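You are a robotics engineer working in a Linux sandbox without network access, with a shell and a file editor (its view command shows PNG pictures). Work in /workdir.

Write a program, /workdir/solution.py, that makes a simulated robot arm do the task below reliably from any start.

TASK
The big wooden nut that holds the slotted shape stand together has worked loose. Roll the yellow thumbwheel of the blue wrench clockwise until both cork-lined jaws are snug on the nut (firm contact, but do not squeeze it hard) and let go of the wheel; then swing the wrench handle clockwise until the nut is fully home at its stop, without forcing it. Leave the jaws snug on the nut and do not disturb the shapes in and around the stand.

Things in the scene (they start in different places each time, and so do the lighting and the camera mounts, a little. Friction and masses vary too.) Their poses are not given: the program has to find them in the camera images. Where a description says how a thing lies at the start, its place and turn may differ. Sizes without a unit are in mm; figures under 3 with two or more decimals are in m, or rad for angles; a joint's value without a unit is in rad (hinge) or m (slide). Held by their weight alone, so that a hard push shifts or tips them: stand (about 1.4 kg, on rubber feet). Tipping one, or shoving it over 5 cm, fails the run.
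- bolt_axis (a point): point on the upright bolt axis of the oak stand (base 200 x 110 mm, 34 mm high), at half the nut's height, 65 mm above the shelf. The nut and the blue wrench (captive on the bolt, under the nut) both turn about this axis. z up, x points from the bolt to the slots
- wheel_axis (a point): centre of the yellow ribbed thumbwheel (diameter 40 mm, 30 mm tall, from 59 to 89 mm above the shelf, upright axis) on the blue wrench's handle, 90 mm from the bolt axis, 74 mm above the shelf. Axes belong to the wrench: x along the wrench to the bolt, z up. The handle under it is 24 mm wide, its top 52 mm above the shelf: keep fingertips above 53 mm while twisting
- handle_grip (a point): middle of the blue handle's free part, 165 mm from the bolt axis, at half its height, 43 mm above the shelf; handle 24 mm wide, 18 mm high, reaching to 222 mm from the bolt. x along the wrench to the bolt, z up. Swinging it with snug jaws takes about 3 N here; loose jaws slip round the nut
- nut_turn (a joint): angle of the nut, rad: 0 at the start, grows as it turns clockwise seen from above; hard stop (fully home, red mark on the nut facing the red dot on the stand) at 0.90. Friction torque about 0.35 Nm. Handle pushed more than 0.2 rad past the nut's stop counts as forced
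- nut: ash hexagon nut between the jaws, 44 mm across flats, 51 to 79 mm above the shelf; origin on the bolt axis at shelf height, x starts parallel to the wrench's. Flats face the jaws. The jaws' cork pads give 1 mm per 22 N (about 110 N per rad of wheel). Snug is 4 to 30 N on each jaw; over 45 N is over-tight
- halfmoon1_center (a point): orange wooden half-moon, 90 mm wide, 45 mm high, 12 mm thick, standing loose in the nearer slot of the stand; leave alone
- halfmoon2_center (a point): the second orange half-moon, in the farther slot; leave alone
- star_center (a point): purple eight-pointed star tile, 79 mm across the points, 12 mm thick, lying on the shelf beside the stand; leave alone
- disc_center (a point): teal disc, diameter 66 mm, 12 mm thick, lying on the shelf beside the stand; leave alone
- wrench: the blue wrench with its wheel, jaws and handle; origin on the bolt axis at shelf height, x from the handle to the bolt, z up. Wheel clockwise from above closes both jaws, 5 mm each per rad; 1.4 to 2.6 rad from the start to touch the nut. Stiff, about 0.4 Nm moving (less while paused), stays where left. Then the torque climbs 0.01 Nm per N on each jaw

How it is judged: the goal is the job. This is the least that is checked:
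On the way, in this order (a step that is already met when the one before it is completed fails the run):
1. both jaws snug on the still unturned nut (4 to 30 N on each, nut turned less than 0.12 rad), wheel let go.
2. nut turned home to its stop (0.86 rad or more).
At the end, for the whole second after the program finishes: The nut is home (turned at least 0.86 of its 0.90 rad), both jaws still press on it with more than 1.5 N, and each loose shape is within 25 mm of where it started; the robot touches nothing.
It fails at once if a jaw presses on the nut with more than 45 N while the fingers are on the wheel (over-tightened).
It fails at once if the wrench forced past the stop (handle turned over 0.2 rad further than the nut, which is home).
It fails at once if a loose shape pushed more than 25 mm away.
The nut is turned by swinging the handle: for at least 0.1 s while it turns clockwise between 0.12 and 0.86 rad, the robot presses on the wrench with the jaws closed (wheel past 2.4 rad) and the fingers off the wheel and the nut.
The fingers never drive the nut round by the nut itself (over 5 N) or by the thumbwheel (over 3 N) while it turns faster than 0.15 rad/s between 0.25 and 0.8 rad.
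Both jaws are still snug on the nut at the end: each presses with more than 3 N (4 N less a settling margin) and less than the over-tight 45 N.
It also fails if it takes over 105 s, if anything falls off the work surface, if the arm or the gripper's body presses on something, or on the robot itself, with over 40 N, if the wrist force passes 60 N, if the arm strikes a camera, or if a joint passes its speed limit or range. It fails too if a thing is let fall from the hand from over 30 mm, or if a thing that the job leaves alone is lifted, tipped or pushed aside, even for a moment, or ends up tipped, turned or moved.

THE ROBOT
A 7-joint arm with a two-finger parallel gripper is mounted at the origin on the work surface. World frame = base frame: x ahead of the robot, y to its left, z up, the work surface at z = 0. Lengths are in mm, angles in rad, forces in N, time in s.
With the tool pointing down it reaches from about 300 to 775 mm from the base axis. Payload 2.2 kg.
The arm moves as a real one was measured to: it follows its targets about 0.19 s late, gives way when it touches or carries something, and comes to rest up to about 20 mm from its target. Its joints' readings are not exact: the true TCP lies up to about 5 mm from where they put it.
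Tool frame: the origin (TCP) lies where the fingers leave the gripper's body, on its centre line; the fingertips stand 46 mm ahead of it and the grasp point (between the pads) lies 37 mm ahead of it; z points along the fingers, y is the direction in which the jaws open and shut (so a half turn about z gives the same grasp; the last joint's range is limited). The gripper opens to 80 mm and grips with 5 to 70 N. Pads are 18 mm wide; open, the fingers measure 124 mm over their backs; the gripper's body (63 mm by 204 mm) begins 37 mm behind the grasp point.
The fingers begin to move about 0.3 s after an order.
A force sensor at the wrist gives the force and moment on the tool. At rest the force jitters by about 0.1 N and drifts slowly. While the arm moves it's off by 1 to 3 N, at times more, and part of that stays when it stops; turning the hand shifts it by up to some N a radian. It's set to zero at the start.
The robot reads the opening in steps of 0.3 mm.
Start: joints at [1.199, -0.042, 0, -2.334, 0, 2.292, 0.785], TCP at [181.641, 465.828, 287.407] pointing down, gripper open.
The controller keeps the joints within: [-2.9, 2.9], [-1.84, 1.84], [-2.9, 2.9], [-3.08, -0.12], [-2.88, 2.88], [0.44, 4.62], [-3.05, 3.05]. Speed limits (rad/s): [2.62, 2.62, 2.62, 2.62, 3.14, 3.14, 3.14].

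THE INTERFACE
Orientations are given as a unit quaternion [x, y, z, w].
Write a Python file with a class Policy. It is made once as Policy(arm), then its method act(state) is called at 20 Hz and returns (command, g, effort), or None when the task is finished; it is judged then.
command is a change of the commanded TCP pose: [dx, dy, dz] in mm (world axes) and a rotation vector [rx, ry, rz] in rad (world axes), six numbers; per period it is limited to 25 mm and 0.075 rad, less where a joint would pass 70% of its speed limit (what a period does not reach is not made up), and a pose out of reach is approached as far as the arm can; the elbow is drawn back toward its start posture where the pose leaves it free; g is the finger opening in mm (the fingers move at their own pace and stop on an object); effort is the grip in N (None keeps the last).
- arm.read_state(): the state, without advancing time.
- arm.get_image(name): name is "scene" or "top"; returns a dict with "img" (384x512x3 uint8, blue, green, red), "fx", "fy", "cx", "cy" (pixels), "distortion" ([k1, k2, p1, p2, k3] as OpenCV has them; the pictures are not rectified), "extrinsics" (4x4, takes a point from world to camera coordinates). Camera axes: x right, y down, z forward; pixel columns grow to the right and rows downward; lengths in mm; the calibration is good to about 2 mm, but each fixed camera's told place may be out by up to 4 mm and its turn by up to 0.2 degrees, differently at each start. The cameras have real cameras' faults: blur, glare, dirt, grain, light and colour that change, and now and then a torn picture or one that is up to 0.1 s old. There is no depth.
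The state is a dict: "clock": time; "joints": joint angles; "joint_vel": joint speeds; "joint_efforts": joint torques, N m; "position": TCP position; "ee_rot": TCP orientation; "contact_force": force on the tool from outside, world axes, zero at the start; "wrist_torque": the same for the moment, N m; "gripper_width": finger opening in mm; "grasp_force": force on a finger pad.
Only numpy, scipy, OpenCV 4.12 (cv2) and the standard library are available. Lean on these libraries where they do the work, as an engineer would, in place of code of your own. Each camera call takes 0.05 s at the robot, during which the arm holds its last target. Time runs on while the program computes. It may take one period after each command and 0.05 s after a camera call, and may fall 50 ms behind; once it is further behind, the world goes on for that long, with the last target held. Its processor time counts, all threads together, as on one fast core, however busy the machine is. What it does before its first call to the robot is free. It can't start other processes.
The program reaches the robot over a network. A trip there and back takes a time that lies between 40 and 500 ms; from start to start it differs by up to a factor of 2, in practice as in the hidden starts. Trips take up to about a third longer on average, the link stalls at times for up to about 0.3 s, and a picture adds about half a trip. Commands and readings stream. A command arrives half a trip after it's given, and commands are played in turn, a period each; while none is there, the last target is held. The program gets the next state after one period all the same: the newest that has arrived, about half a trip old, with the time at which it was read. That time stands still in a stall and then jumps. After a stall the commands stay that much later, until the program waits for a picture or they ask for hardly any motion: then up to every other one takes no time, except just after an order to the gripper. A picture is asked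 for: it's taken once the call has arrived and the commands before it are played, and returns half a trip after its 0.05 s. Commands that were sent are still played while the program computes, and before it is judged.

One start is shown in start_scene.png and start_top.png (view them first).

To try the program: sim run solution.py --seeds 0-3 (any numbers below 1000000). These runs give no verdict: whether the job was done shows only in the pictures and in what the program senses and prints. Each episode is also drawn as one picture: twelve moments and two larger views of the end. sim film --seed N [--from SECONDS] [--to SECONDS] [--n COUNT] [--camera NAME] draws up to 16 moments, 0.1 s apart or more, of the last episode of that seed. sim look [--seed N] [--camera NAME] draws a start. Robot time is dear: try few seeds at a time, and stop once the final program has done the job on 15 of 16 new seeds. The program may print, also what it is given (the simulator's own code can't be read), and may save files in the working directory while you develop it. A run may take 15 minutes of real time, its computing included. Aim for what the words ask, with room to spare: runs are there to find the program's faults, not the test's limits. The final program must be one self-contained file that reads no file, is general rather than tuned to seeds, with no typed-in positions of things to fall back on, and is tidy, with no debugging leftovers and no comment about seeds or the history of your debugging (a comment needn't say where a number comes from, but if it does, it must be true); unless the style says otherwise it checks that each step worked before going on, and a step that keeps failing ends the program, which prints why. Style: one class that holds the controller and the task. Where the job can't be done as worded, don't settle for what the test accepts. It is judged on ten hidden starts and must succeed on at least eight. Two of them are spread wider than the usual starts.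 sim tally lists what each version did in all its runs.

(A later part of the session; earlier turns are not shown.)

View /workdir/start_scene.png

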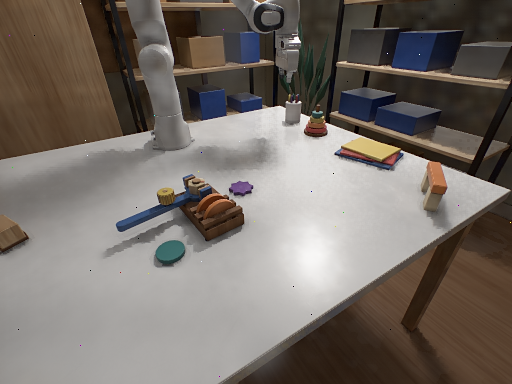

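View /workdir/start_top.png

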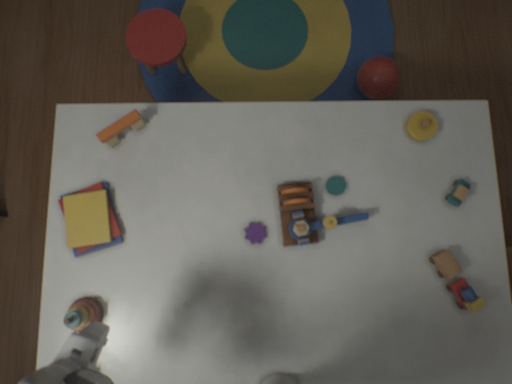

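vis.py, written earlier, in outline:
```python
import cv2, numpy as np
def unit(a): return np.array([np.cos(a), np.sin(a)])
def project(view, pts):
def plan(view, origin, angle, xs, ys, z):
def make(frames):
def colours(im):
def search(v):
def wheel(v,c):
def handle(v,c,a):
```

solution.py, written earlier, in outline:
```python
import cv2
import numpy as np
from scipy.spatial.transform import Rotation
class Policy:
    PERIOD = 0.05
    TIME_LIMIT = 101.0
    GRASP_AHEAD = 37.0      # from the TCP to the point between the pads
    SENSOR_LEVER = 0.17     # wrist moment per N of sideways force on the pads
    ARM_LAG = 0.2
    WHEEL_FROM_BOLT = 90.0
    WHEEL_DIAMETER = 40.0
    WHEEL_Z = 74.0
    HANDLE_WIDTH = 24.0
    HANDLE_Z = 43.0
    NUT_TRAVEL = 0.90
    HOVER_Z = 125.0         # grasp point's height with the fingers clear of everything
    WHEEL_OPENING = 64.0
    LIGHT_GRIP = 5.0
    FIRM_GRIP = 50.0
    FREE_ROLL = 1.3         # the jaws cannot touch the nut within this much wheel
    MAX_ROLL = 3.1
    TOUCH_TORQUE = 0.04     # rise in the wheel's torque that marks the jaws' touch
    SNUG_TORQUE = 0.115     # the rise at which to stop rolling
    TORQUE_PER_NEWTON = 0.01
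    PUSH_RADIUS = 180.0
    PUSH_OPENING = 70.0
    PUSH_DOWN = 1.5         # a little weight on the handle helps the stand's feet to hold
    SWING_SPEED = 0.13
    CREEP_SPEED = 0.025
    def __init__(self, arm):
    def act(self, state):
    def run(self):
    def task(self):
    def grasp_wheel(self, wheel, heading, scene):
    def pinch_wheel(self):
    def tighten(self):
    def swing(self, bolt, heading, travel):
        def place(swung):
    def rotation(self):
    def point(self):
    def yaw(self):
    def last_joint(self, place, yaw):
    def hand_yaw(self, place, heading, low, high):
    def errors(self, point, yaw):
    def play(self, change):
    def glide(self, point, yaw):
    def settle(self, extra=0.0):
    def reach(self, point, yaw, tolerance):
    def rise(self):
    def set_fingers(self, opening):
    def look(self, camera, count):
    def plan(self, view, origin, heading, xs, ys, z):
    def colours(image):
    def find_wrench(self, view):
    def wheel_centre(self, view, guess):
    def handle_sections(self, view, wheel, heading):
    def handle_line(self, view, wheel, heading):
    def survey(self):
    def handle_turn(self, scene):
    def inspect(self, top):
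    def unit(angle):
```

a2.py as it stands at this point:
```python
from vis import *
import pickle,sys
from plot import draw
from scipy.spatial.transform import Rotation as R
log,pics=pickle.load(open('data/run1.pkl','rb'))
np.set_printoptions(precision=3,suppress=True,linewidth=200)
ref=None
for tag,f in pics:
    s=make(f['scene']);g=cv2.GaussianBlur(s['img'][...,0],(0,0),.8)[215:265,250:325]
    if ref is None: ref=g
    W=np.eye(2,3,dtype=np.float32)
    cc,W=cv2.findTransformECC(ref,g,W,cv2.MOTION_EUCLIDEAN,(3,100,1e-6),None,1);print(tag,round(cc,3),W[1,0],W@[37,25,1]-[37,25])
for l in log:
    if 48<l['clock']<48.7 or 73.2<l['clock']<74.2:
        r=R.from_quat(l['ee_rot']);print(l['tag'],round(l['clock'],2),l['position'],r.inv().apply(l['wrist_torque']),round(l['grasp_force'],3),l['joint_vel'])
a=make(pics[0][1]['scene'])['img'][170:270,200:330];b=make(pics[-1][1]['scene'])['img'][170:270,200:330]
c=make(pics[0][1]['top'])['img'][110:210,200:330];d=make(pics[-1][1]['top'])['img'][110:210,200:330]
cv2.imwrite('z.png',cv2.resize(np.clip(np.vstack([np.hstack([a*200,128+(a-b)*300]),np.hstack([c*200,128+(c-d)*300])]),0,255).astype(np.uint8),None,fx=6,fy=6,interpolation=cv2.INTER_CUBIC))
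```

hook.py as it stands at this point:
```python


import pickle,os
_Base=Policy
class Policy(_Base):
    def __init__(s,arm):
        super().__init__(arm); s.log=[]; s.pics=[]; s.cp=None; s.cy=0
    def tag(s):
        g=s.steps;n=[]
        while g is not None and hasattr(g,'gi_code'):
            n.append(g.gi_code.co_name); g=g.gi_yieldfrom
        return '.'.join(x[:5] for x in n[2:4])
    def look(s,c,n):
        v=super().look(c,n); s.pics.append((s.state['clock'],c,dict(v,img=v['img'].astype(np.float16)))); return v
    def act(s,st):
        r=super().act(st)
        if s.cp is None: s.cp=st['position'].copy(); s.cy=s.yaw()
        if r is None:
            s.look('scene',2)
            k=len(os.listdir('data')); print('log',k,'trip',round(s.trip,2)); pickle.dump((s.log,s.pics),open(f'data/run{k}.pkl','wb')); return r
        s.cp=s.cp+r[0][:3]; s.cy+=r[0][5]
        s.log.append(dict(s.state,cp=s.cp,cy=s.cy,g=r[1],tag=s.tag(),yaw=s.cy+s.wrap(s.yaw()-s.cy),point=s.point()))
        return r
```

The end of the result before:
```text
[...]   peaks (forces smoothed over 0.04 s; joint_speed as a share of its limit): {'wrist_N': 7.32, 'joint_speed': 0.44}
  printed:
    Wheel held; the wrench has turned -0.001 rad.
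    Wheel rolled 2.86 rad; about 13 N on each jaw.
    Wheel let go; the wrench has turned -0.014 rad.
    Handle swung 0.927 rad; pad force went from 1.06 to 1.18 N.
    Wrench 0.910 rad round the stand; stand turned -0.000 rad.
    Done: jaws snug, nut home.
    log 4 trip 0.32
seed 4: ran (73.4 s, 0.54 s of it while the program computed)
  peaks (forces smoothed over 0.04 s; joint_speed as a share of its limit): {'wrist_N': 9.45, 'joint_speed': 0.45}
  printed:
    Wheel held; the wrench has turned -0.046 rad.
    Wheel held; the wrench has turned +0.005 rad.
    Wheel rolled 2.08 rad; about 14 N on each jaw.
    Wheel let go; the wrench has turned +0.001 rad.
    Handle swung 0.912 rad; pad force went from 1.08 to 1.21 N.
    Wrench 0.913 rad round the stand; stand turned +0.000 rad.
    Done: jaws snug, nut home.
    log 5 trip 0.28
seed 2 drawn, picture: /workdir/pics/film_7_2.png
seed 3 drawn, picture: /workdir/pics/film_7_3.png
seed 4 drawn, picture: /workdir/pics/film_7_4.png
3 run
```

```bash
cd /workdir; python3 plot.py data/run4.pkl 3 72 z.png;python3 plot.py data/run6.pkl 3 75 z2.png
```

View /workdir/z.png

View /workdir/z2.png

View /workdir/pics/film_7_3.png

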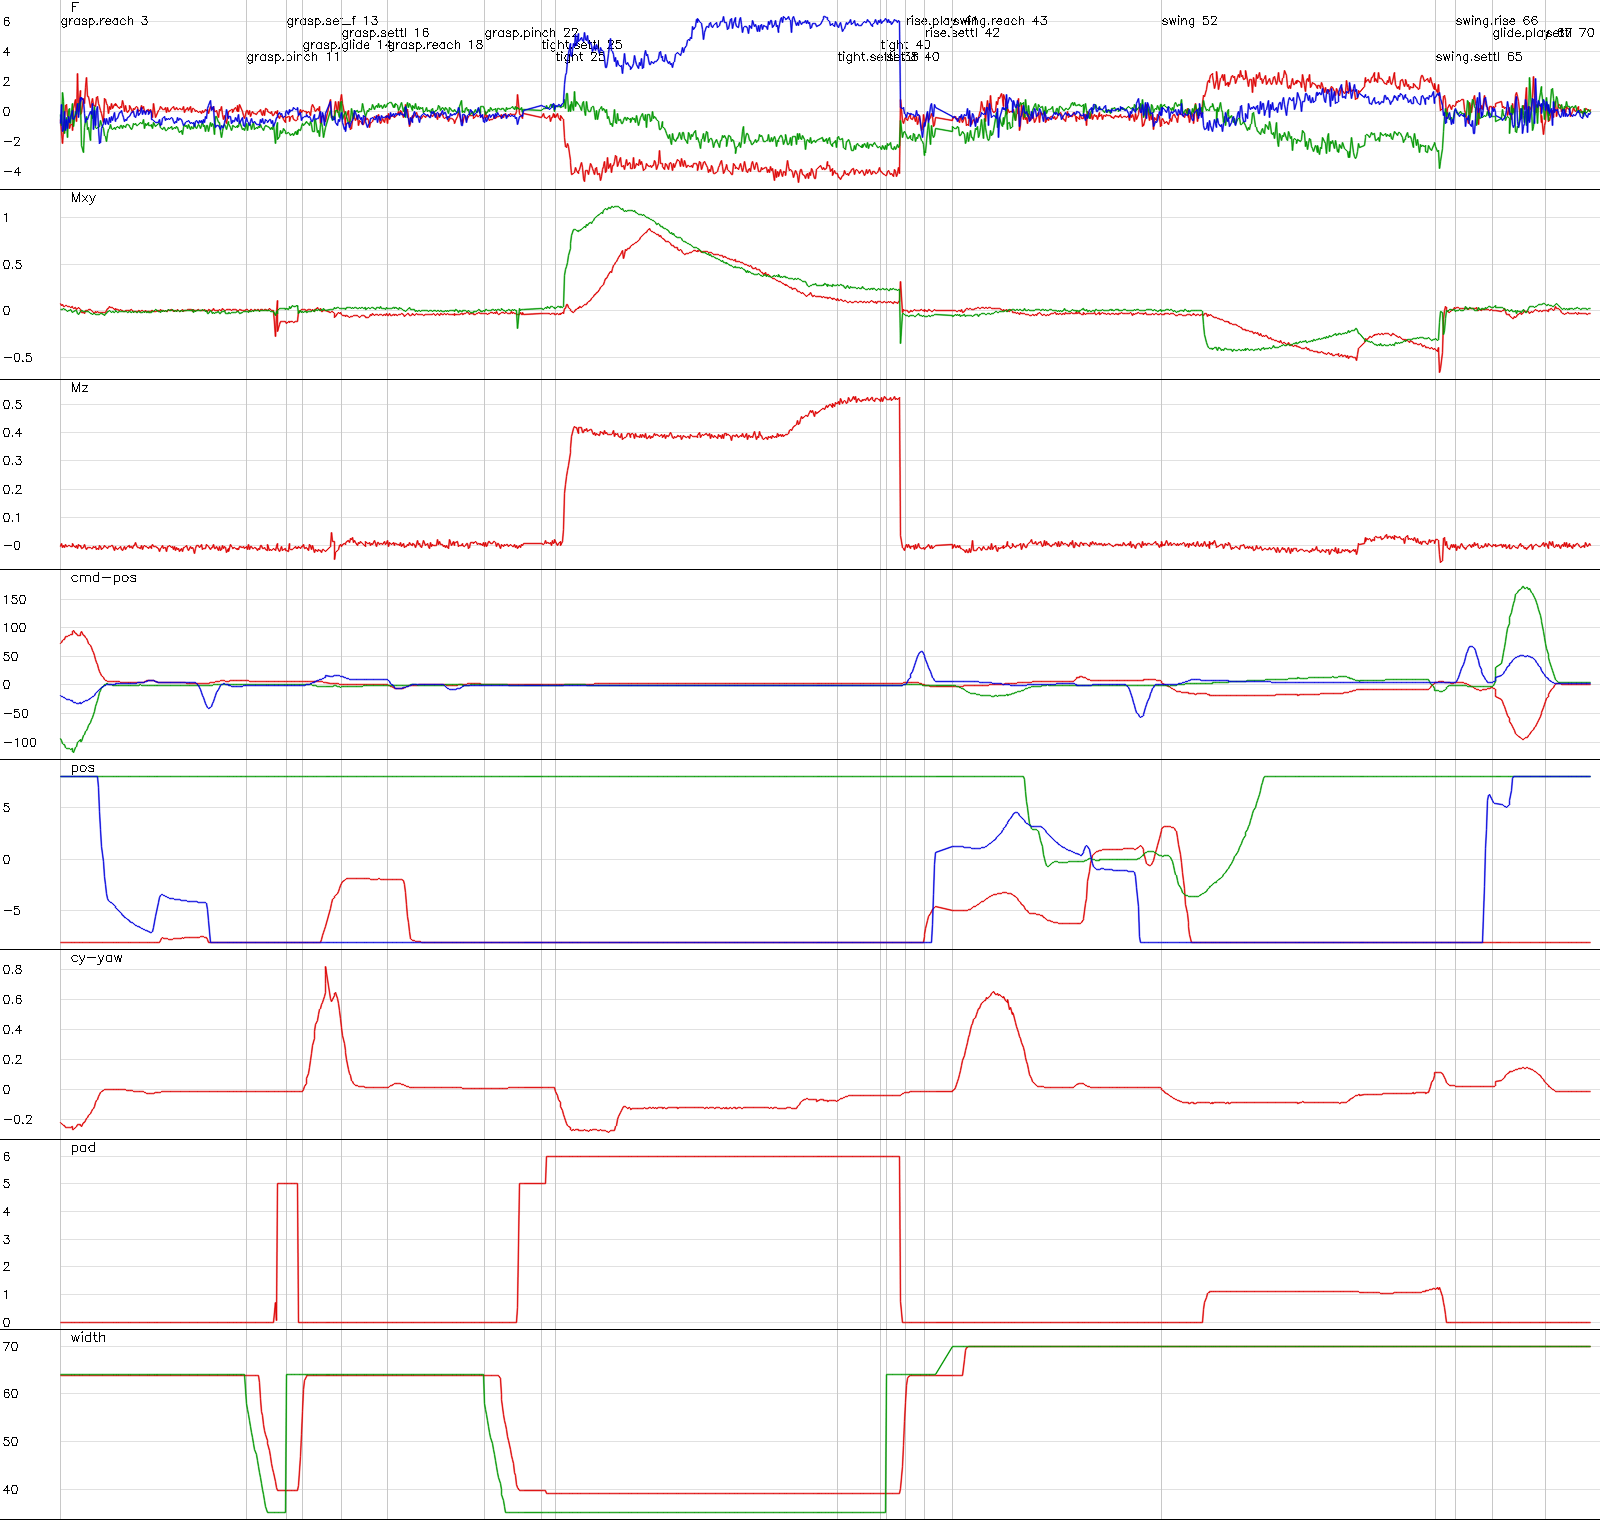

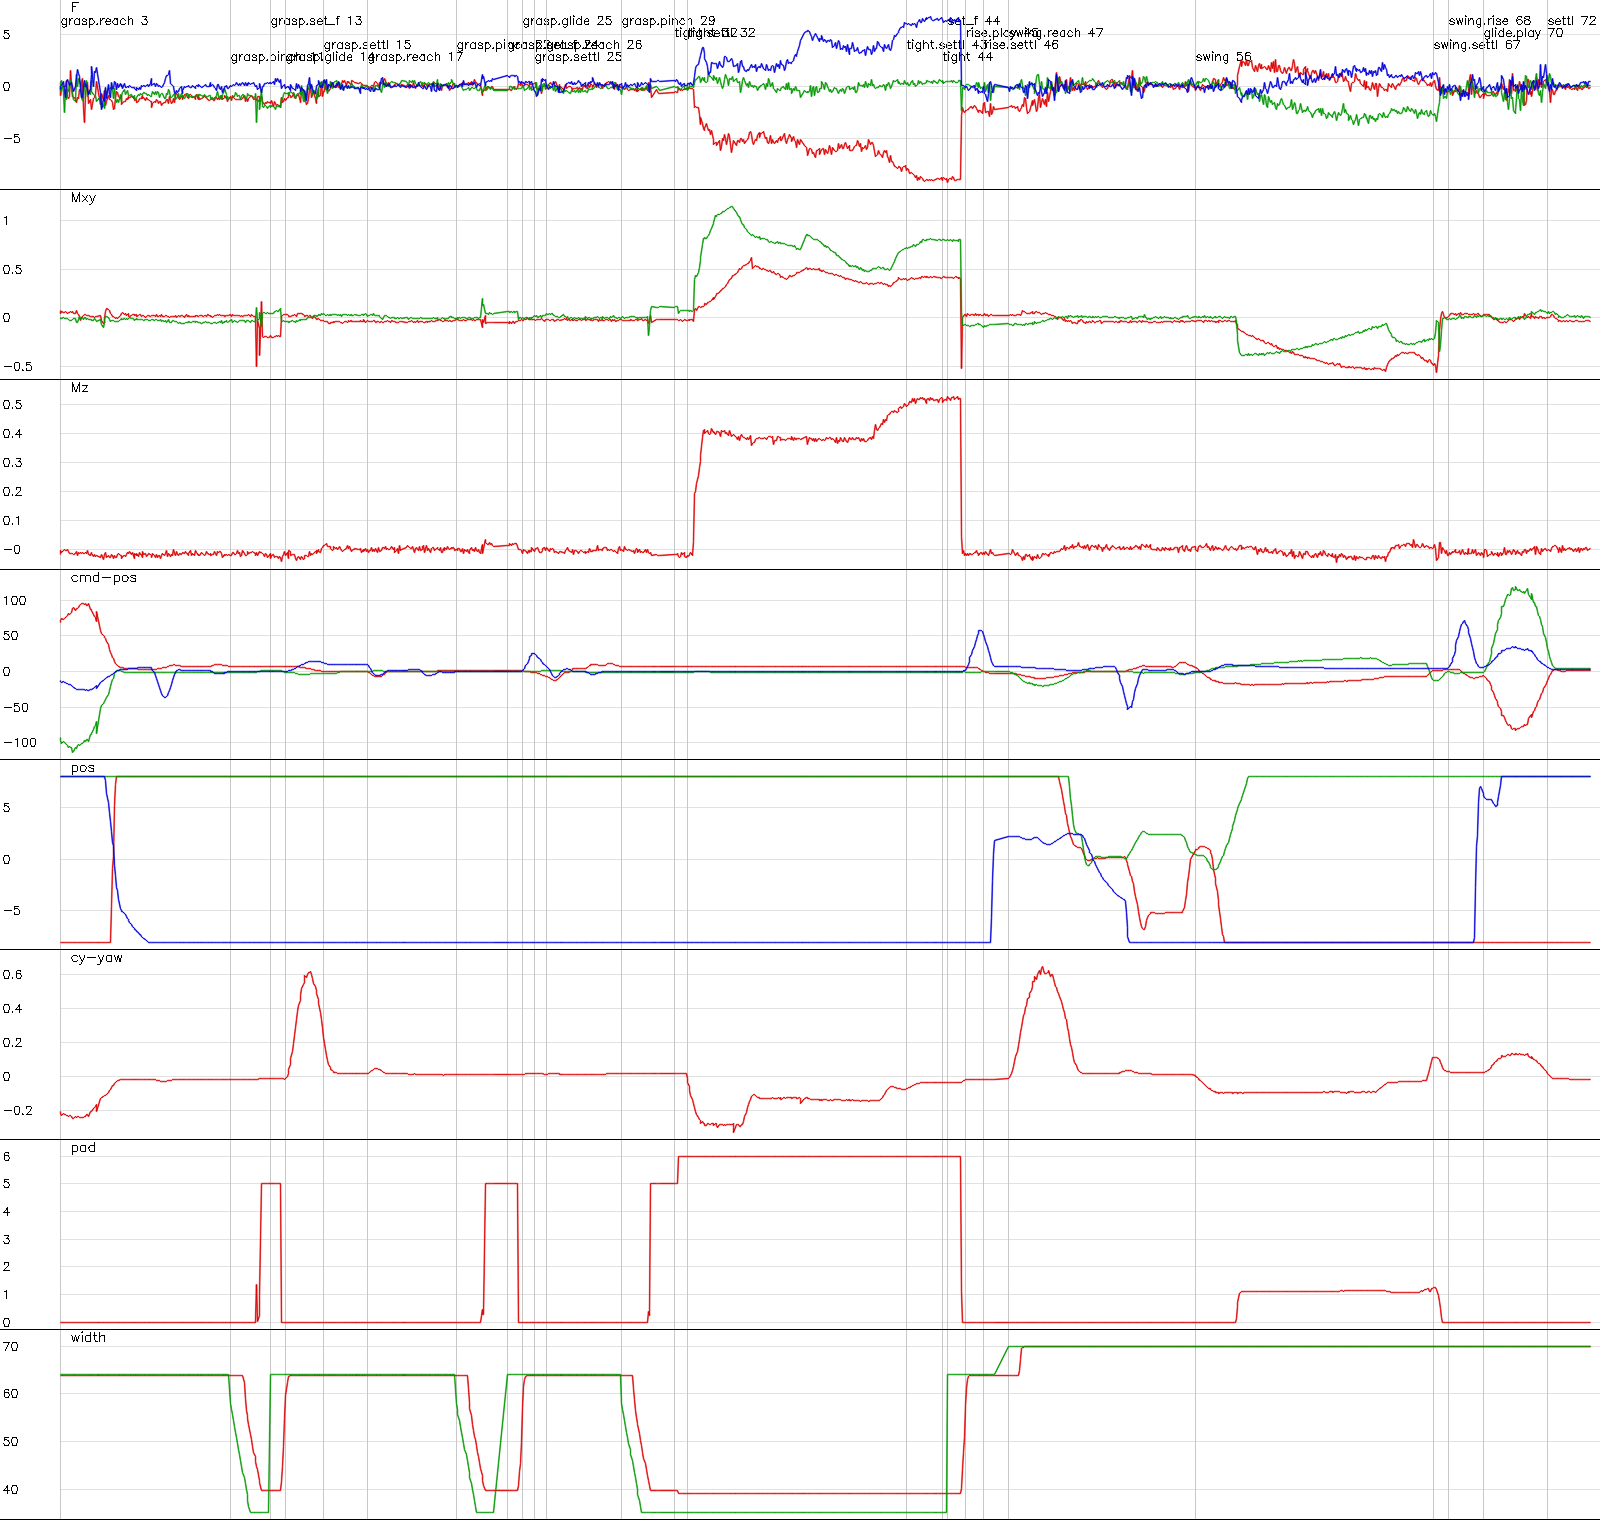

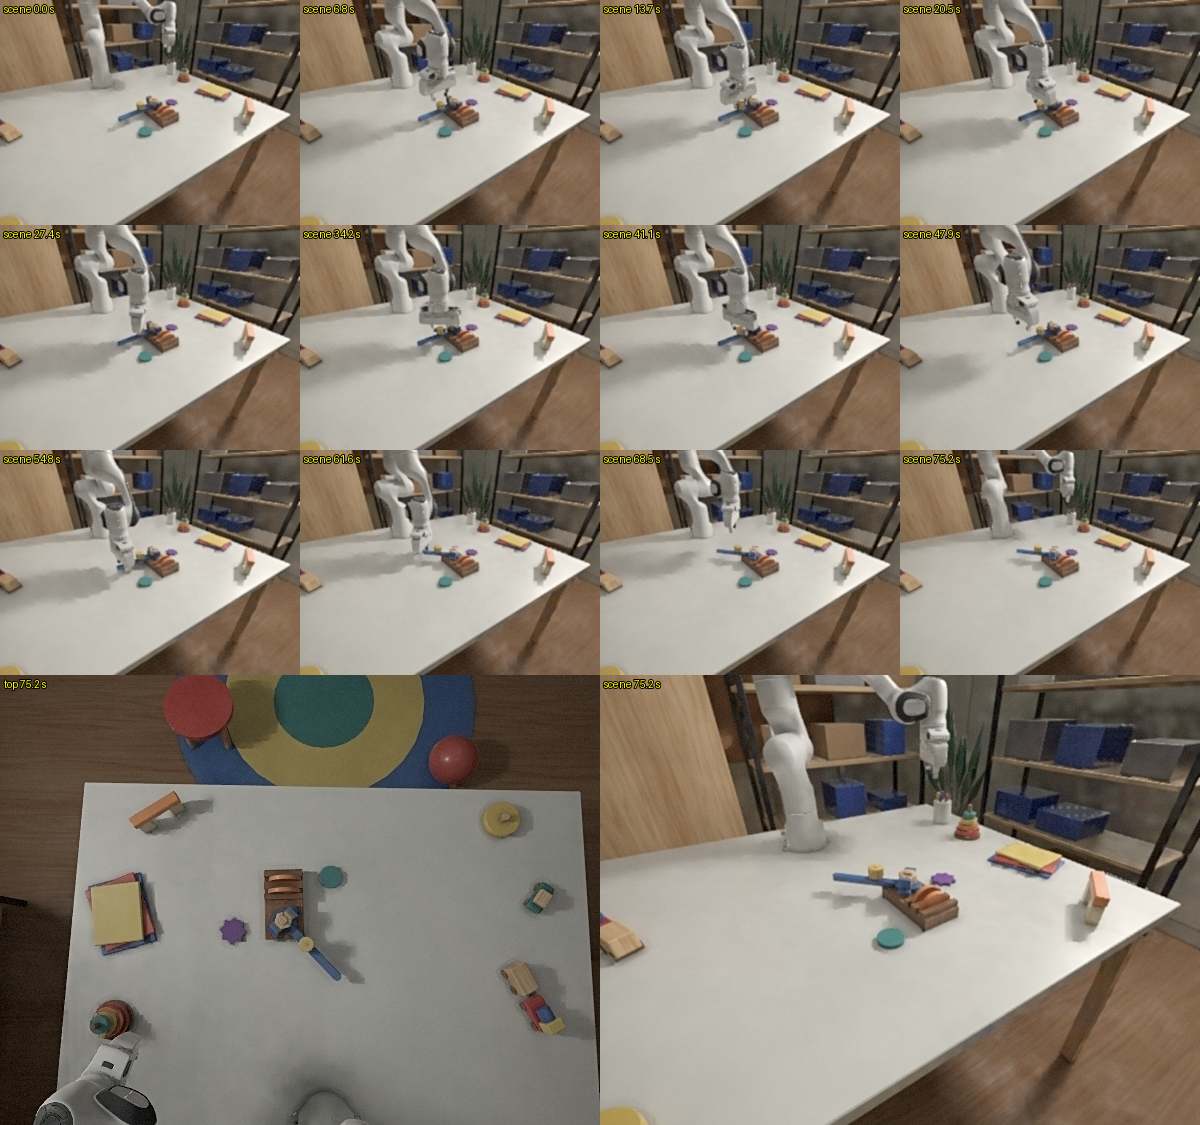

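```bash
cd /workdir; cat > a5.py <<'E'
import pickle,sys,numpy as np,cv2
from solution import Policy
import vis
from scipy.spatial.transform import Rotation as R
np.set_printoptions(precision=3,suppress=True,linewidth=200)
P=Policy(None)
log,pics=pickle.load(open('data/run1.pkl','rb'))
top=vis.make(pics[0][1]['top']);top['wrench']=P.find_wrench(top);P.look=lambda *a:vis.make(pics[-1][1]['top'])
print('first experiment',P.inspect(top))
for k in (4,5,6):
    log,pics=pickle.load(open(f'data/run{k}.pkl','rb'))
    idx=[i for i,l in enumerate(log) if l['tag']=='swing'];print(k)
    p0=log[idx[-1]]['point']
    for l in log[idx[-1]-84:idx[-1]+14:3]:
        print(round(l['clock'],2),round(np.linalg.norm((l['point']-p0)[:2])/180,4),round(l['grasp_force'],3),R.from_quat(l['ee_rot']).inv().apply(l['wrist_torque']),l['point'][2].round(1))
E
python3 a5.py
cat > ends.py <<'E'
import pickle,sys,numpy as np,cv2
from solution import Policy
P=Policy(None);ims=[]
for k in sys.argv[1:]:
    log,pics=pickle.load(open(f'data/run{k}.pkl','rb'))
    V=[(c,dict(v,img=v['img'].astype(np.float32))) for _,c,v in pics]
    T=[v for c,v in V if c=='top'];S=[v for c,v in V if c=='scene']
    w0,h0=P.find_wrench(T[0]);w,h=P.find_wrench(T[-1]);b=w0+90*P.unit(h0)
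    g=np.arange(-65,65,.5)
    a=P.plan(T[-1],w+90*P.unit(h),h,g,g,65)[::-1]
    G=np.arange(-260,260,2.)
    d=P.plan(T[-1],b,h0,G,G,30)[::-1]-P.plan(T[0],b,h0,G,G,30)[::-1]
    uv=__import__('vis').project(S[-1],np.r_[b,60][None])[0].astype(int)
    s=cv2.resize(S[-1]['img'][uv[1]-26:uv[1]+26,uv[0]-26:uv[0]+26],(260,260),interpolation=cv2.INTER_CUBIC)
    im=np.clip(np.hstack([a*260,s*260,128+d*250]),0,255).astype(np.uint8);cv2.putText(im,k,(3,15),0,.5,(0,0,255));ims.append(im)
if len(ims)%2: ims.append(ims[0]*0)
cv2.imwrite('z.png',np.vstack([np.hstack(ims[i:i+2]) for i in range(0,len(ims),2)]))
E
python3 ends.py 2 4 5 6
```

View /workdir/z.png

```text
Traceback (most recent call last):
  File "/workdir/a5.py", line 9, in <module>
    print('first experiment',P.inspect(top))
                             ~~~~~~~~~^^^^^
  File "/workdir/solution.py", line 445, in inspect
    raise RuntimeError("the wrench was not found after the swing")
RuntimeError: the wrench was not found after the swing
```

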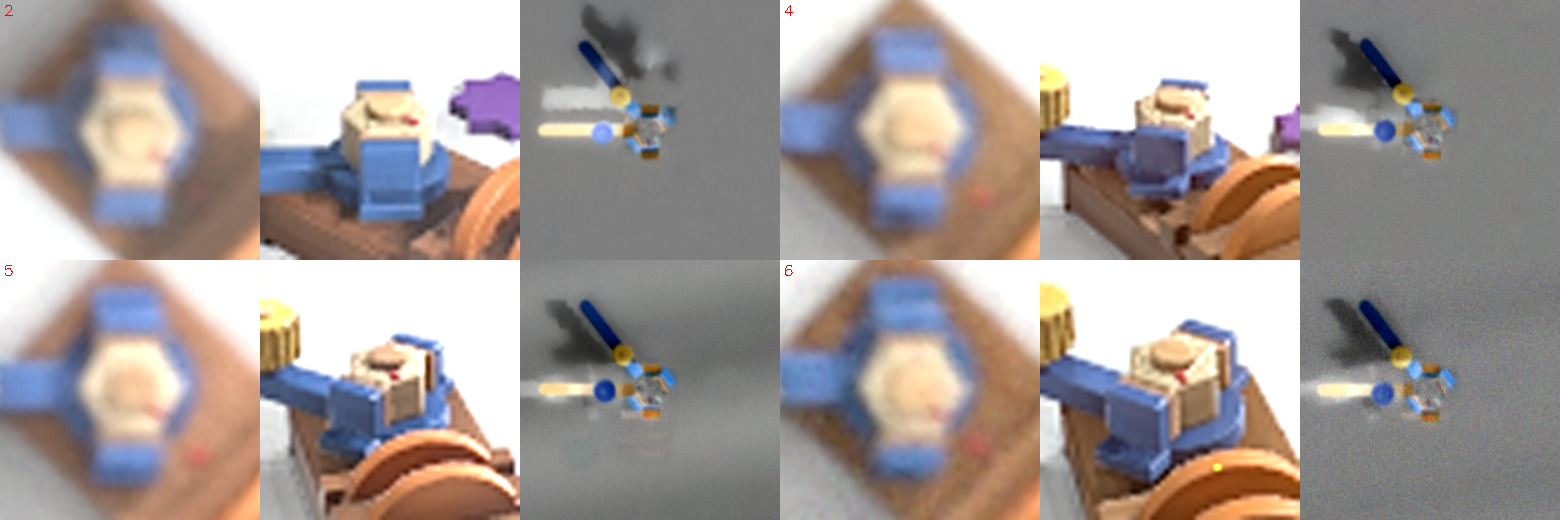

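```bash
cd /workdir; for s in $(seq 20 59); do sim look --seed $s --camera top >/dev/null; sim look --seed $s --camera scene >/dev/null; done; ls pics | grep -c look
cat > a6.py <<'E'
import pickle,sys,numpy as np,cv2
from solution import Policy
import vis
P=Policy(None)
log,pics=pickle.load(open('data/run1.pkl','rb'))
v=vis.make(pics[-1][1]['top'])
g=np.arange(-150,150,1.)
im=P.plan(v,np.array([566,29.]),0,g,g,74);b,y=P.colours(im)
print(im[150,140:160:3],im[158,140:160:3])
cv2.imwrite('z.png',np.clip(np.hstack([im*200,np.dstack([b,y,y])*255]),0,255).astype(np.uint8))
I=[cv2.imread(f'pics/look_{i}.png')[110:270,190:390] for i in range(17,97,2)]
cv2.imwrite('z2.png',np.vstack([np.hstack(I[k:k+8]) for k in range(0,40,8)]))
I=[cv2.imread(f'pics/look_{i}.png')[150:310,110:310] for i in range(18,97,2)]
cv2.imwrite('z3.png',np.vstack([np.hstack(I[k:k+8]) for k in range(0,40,8)]))
E
python3 a6.py
```

View /workdir/z.png

View /workdir/z2.png

View /workdir/z3.png

```text
96
[[0.6503745  0.7963649  0.8664359 ]
 [0.6451161  0.8671787  0.9546802 ]
 [0.6460765  0.89862007 0.98955864]
 [0.64385664 0.903103   0.98975766]
 [0.6496503  0.8921431  0.97531044]
 [0.66098577 0.88069594 0.96771944]
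 [0.6690624  0.87498003 0.9660207 ]] [[0.6953072  0.89701414 0.982534  ]
 [0.6825075  0.9204335  1.0088267 ]
 [0.6887106  0.9226788  1.0074034 ]
 [0.70177    0.9040773  0.9848373 ]
 [0.7244646  0.8828879  0.96686244]
 [0.7499695  0.86702645 0.9605265 ]
 [0.7555743  0.8554271  0.95406806]]
```

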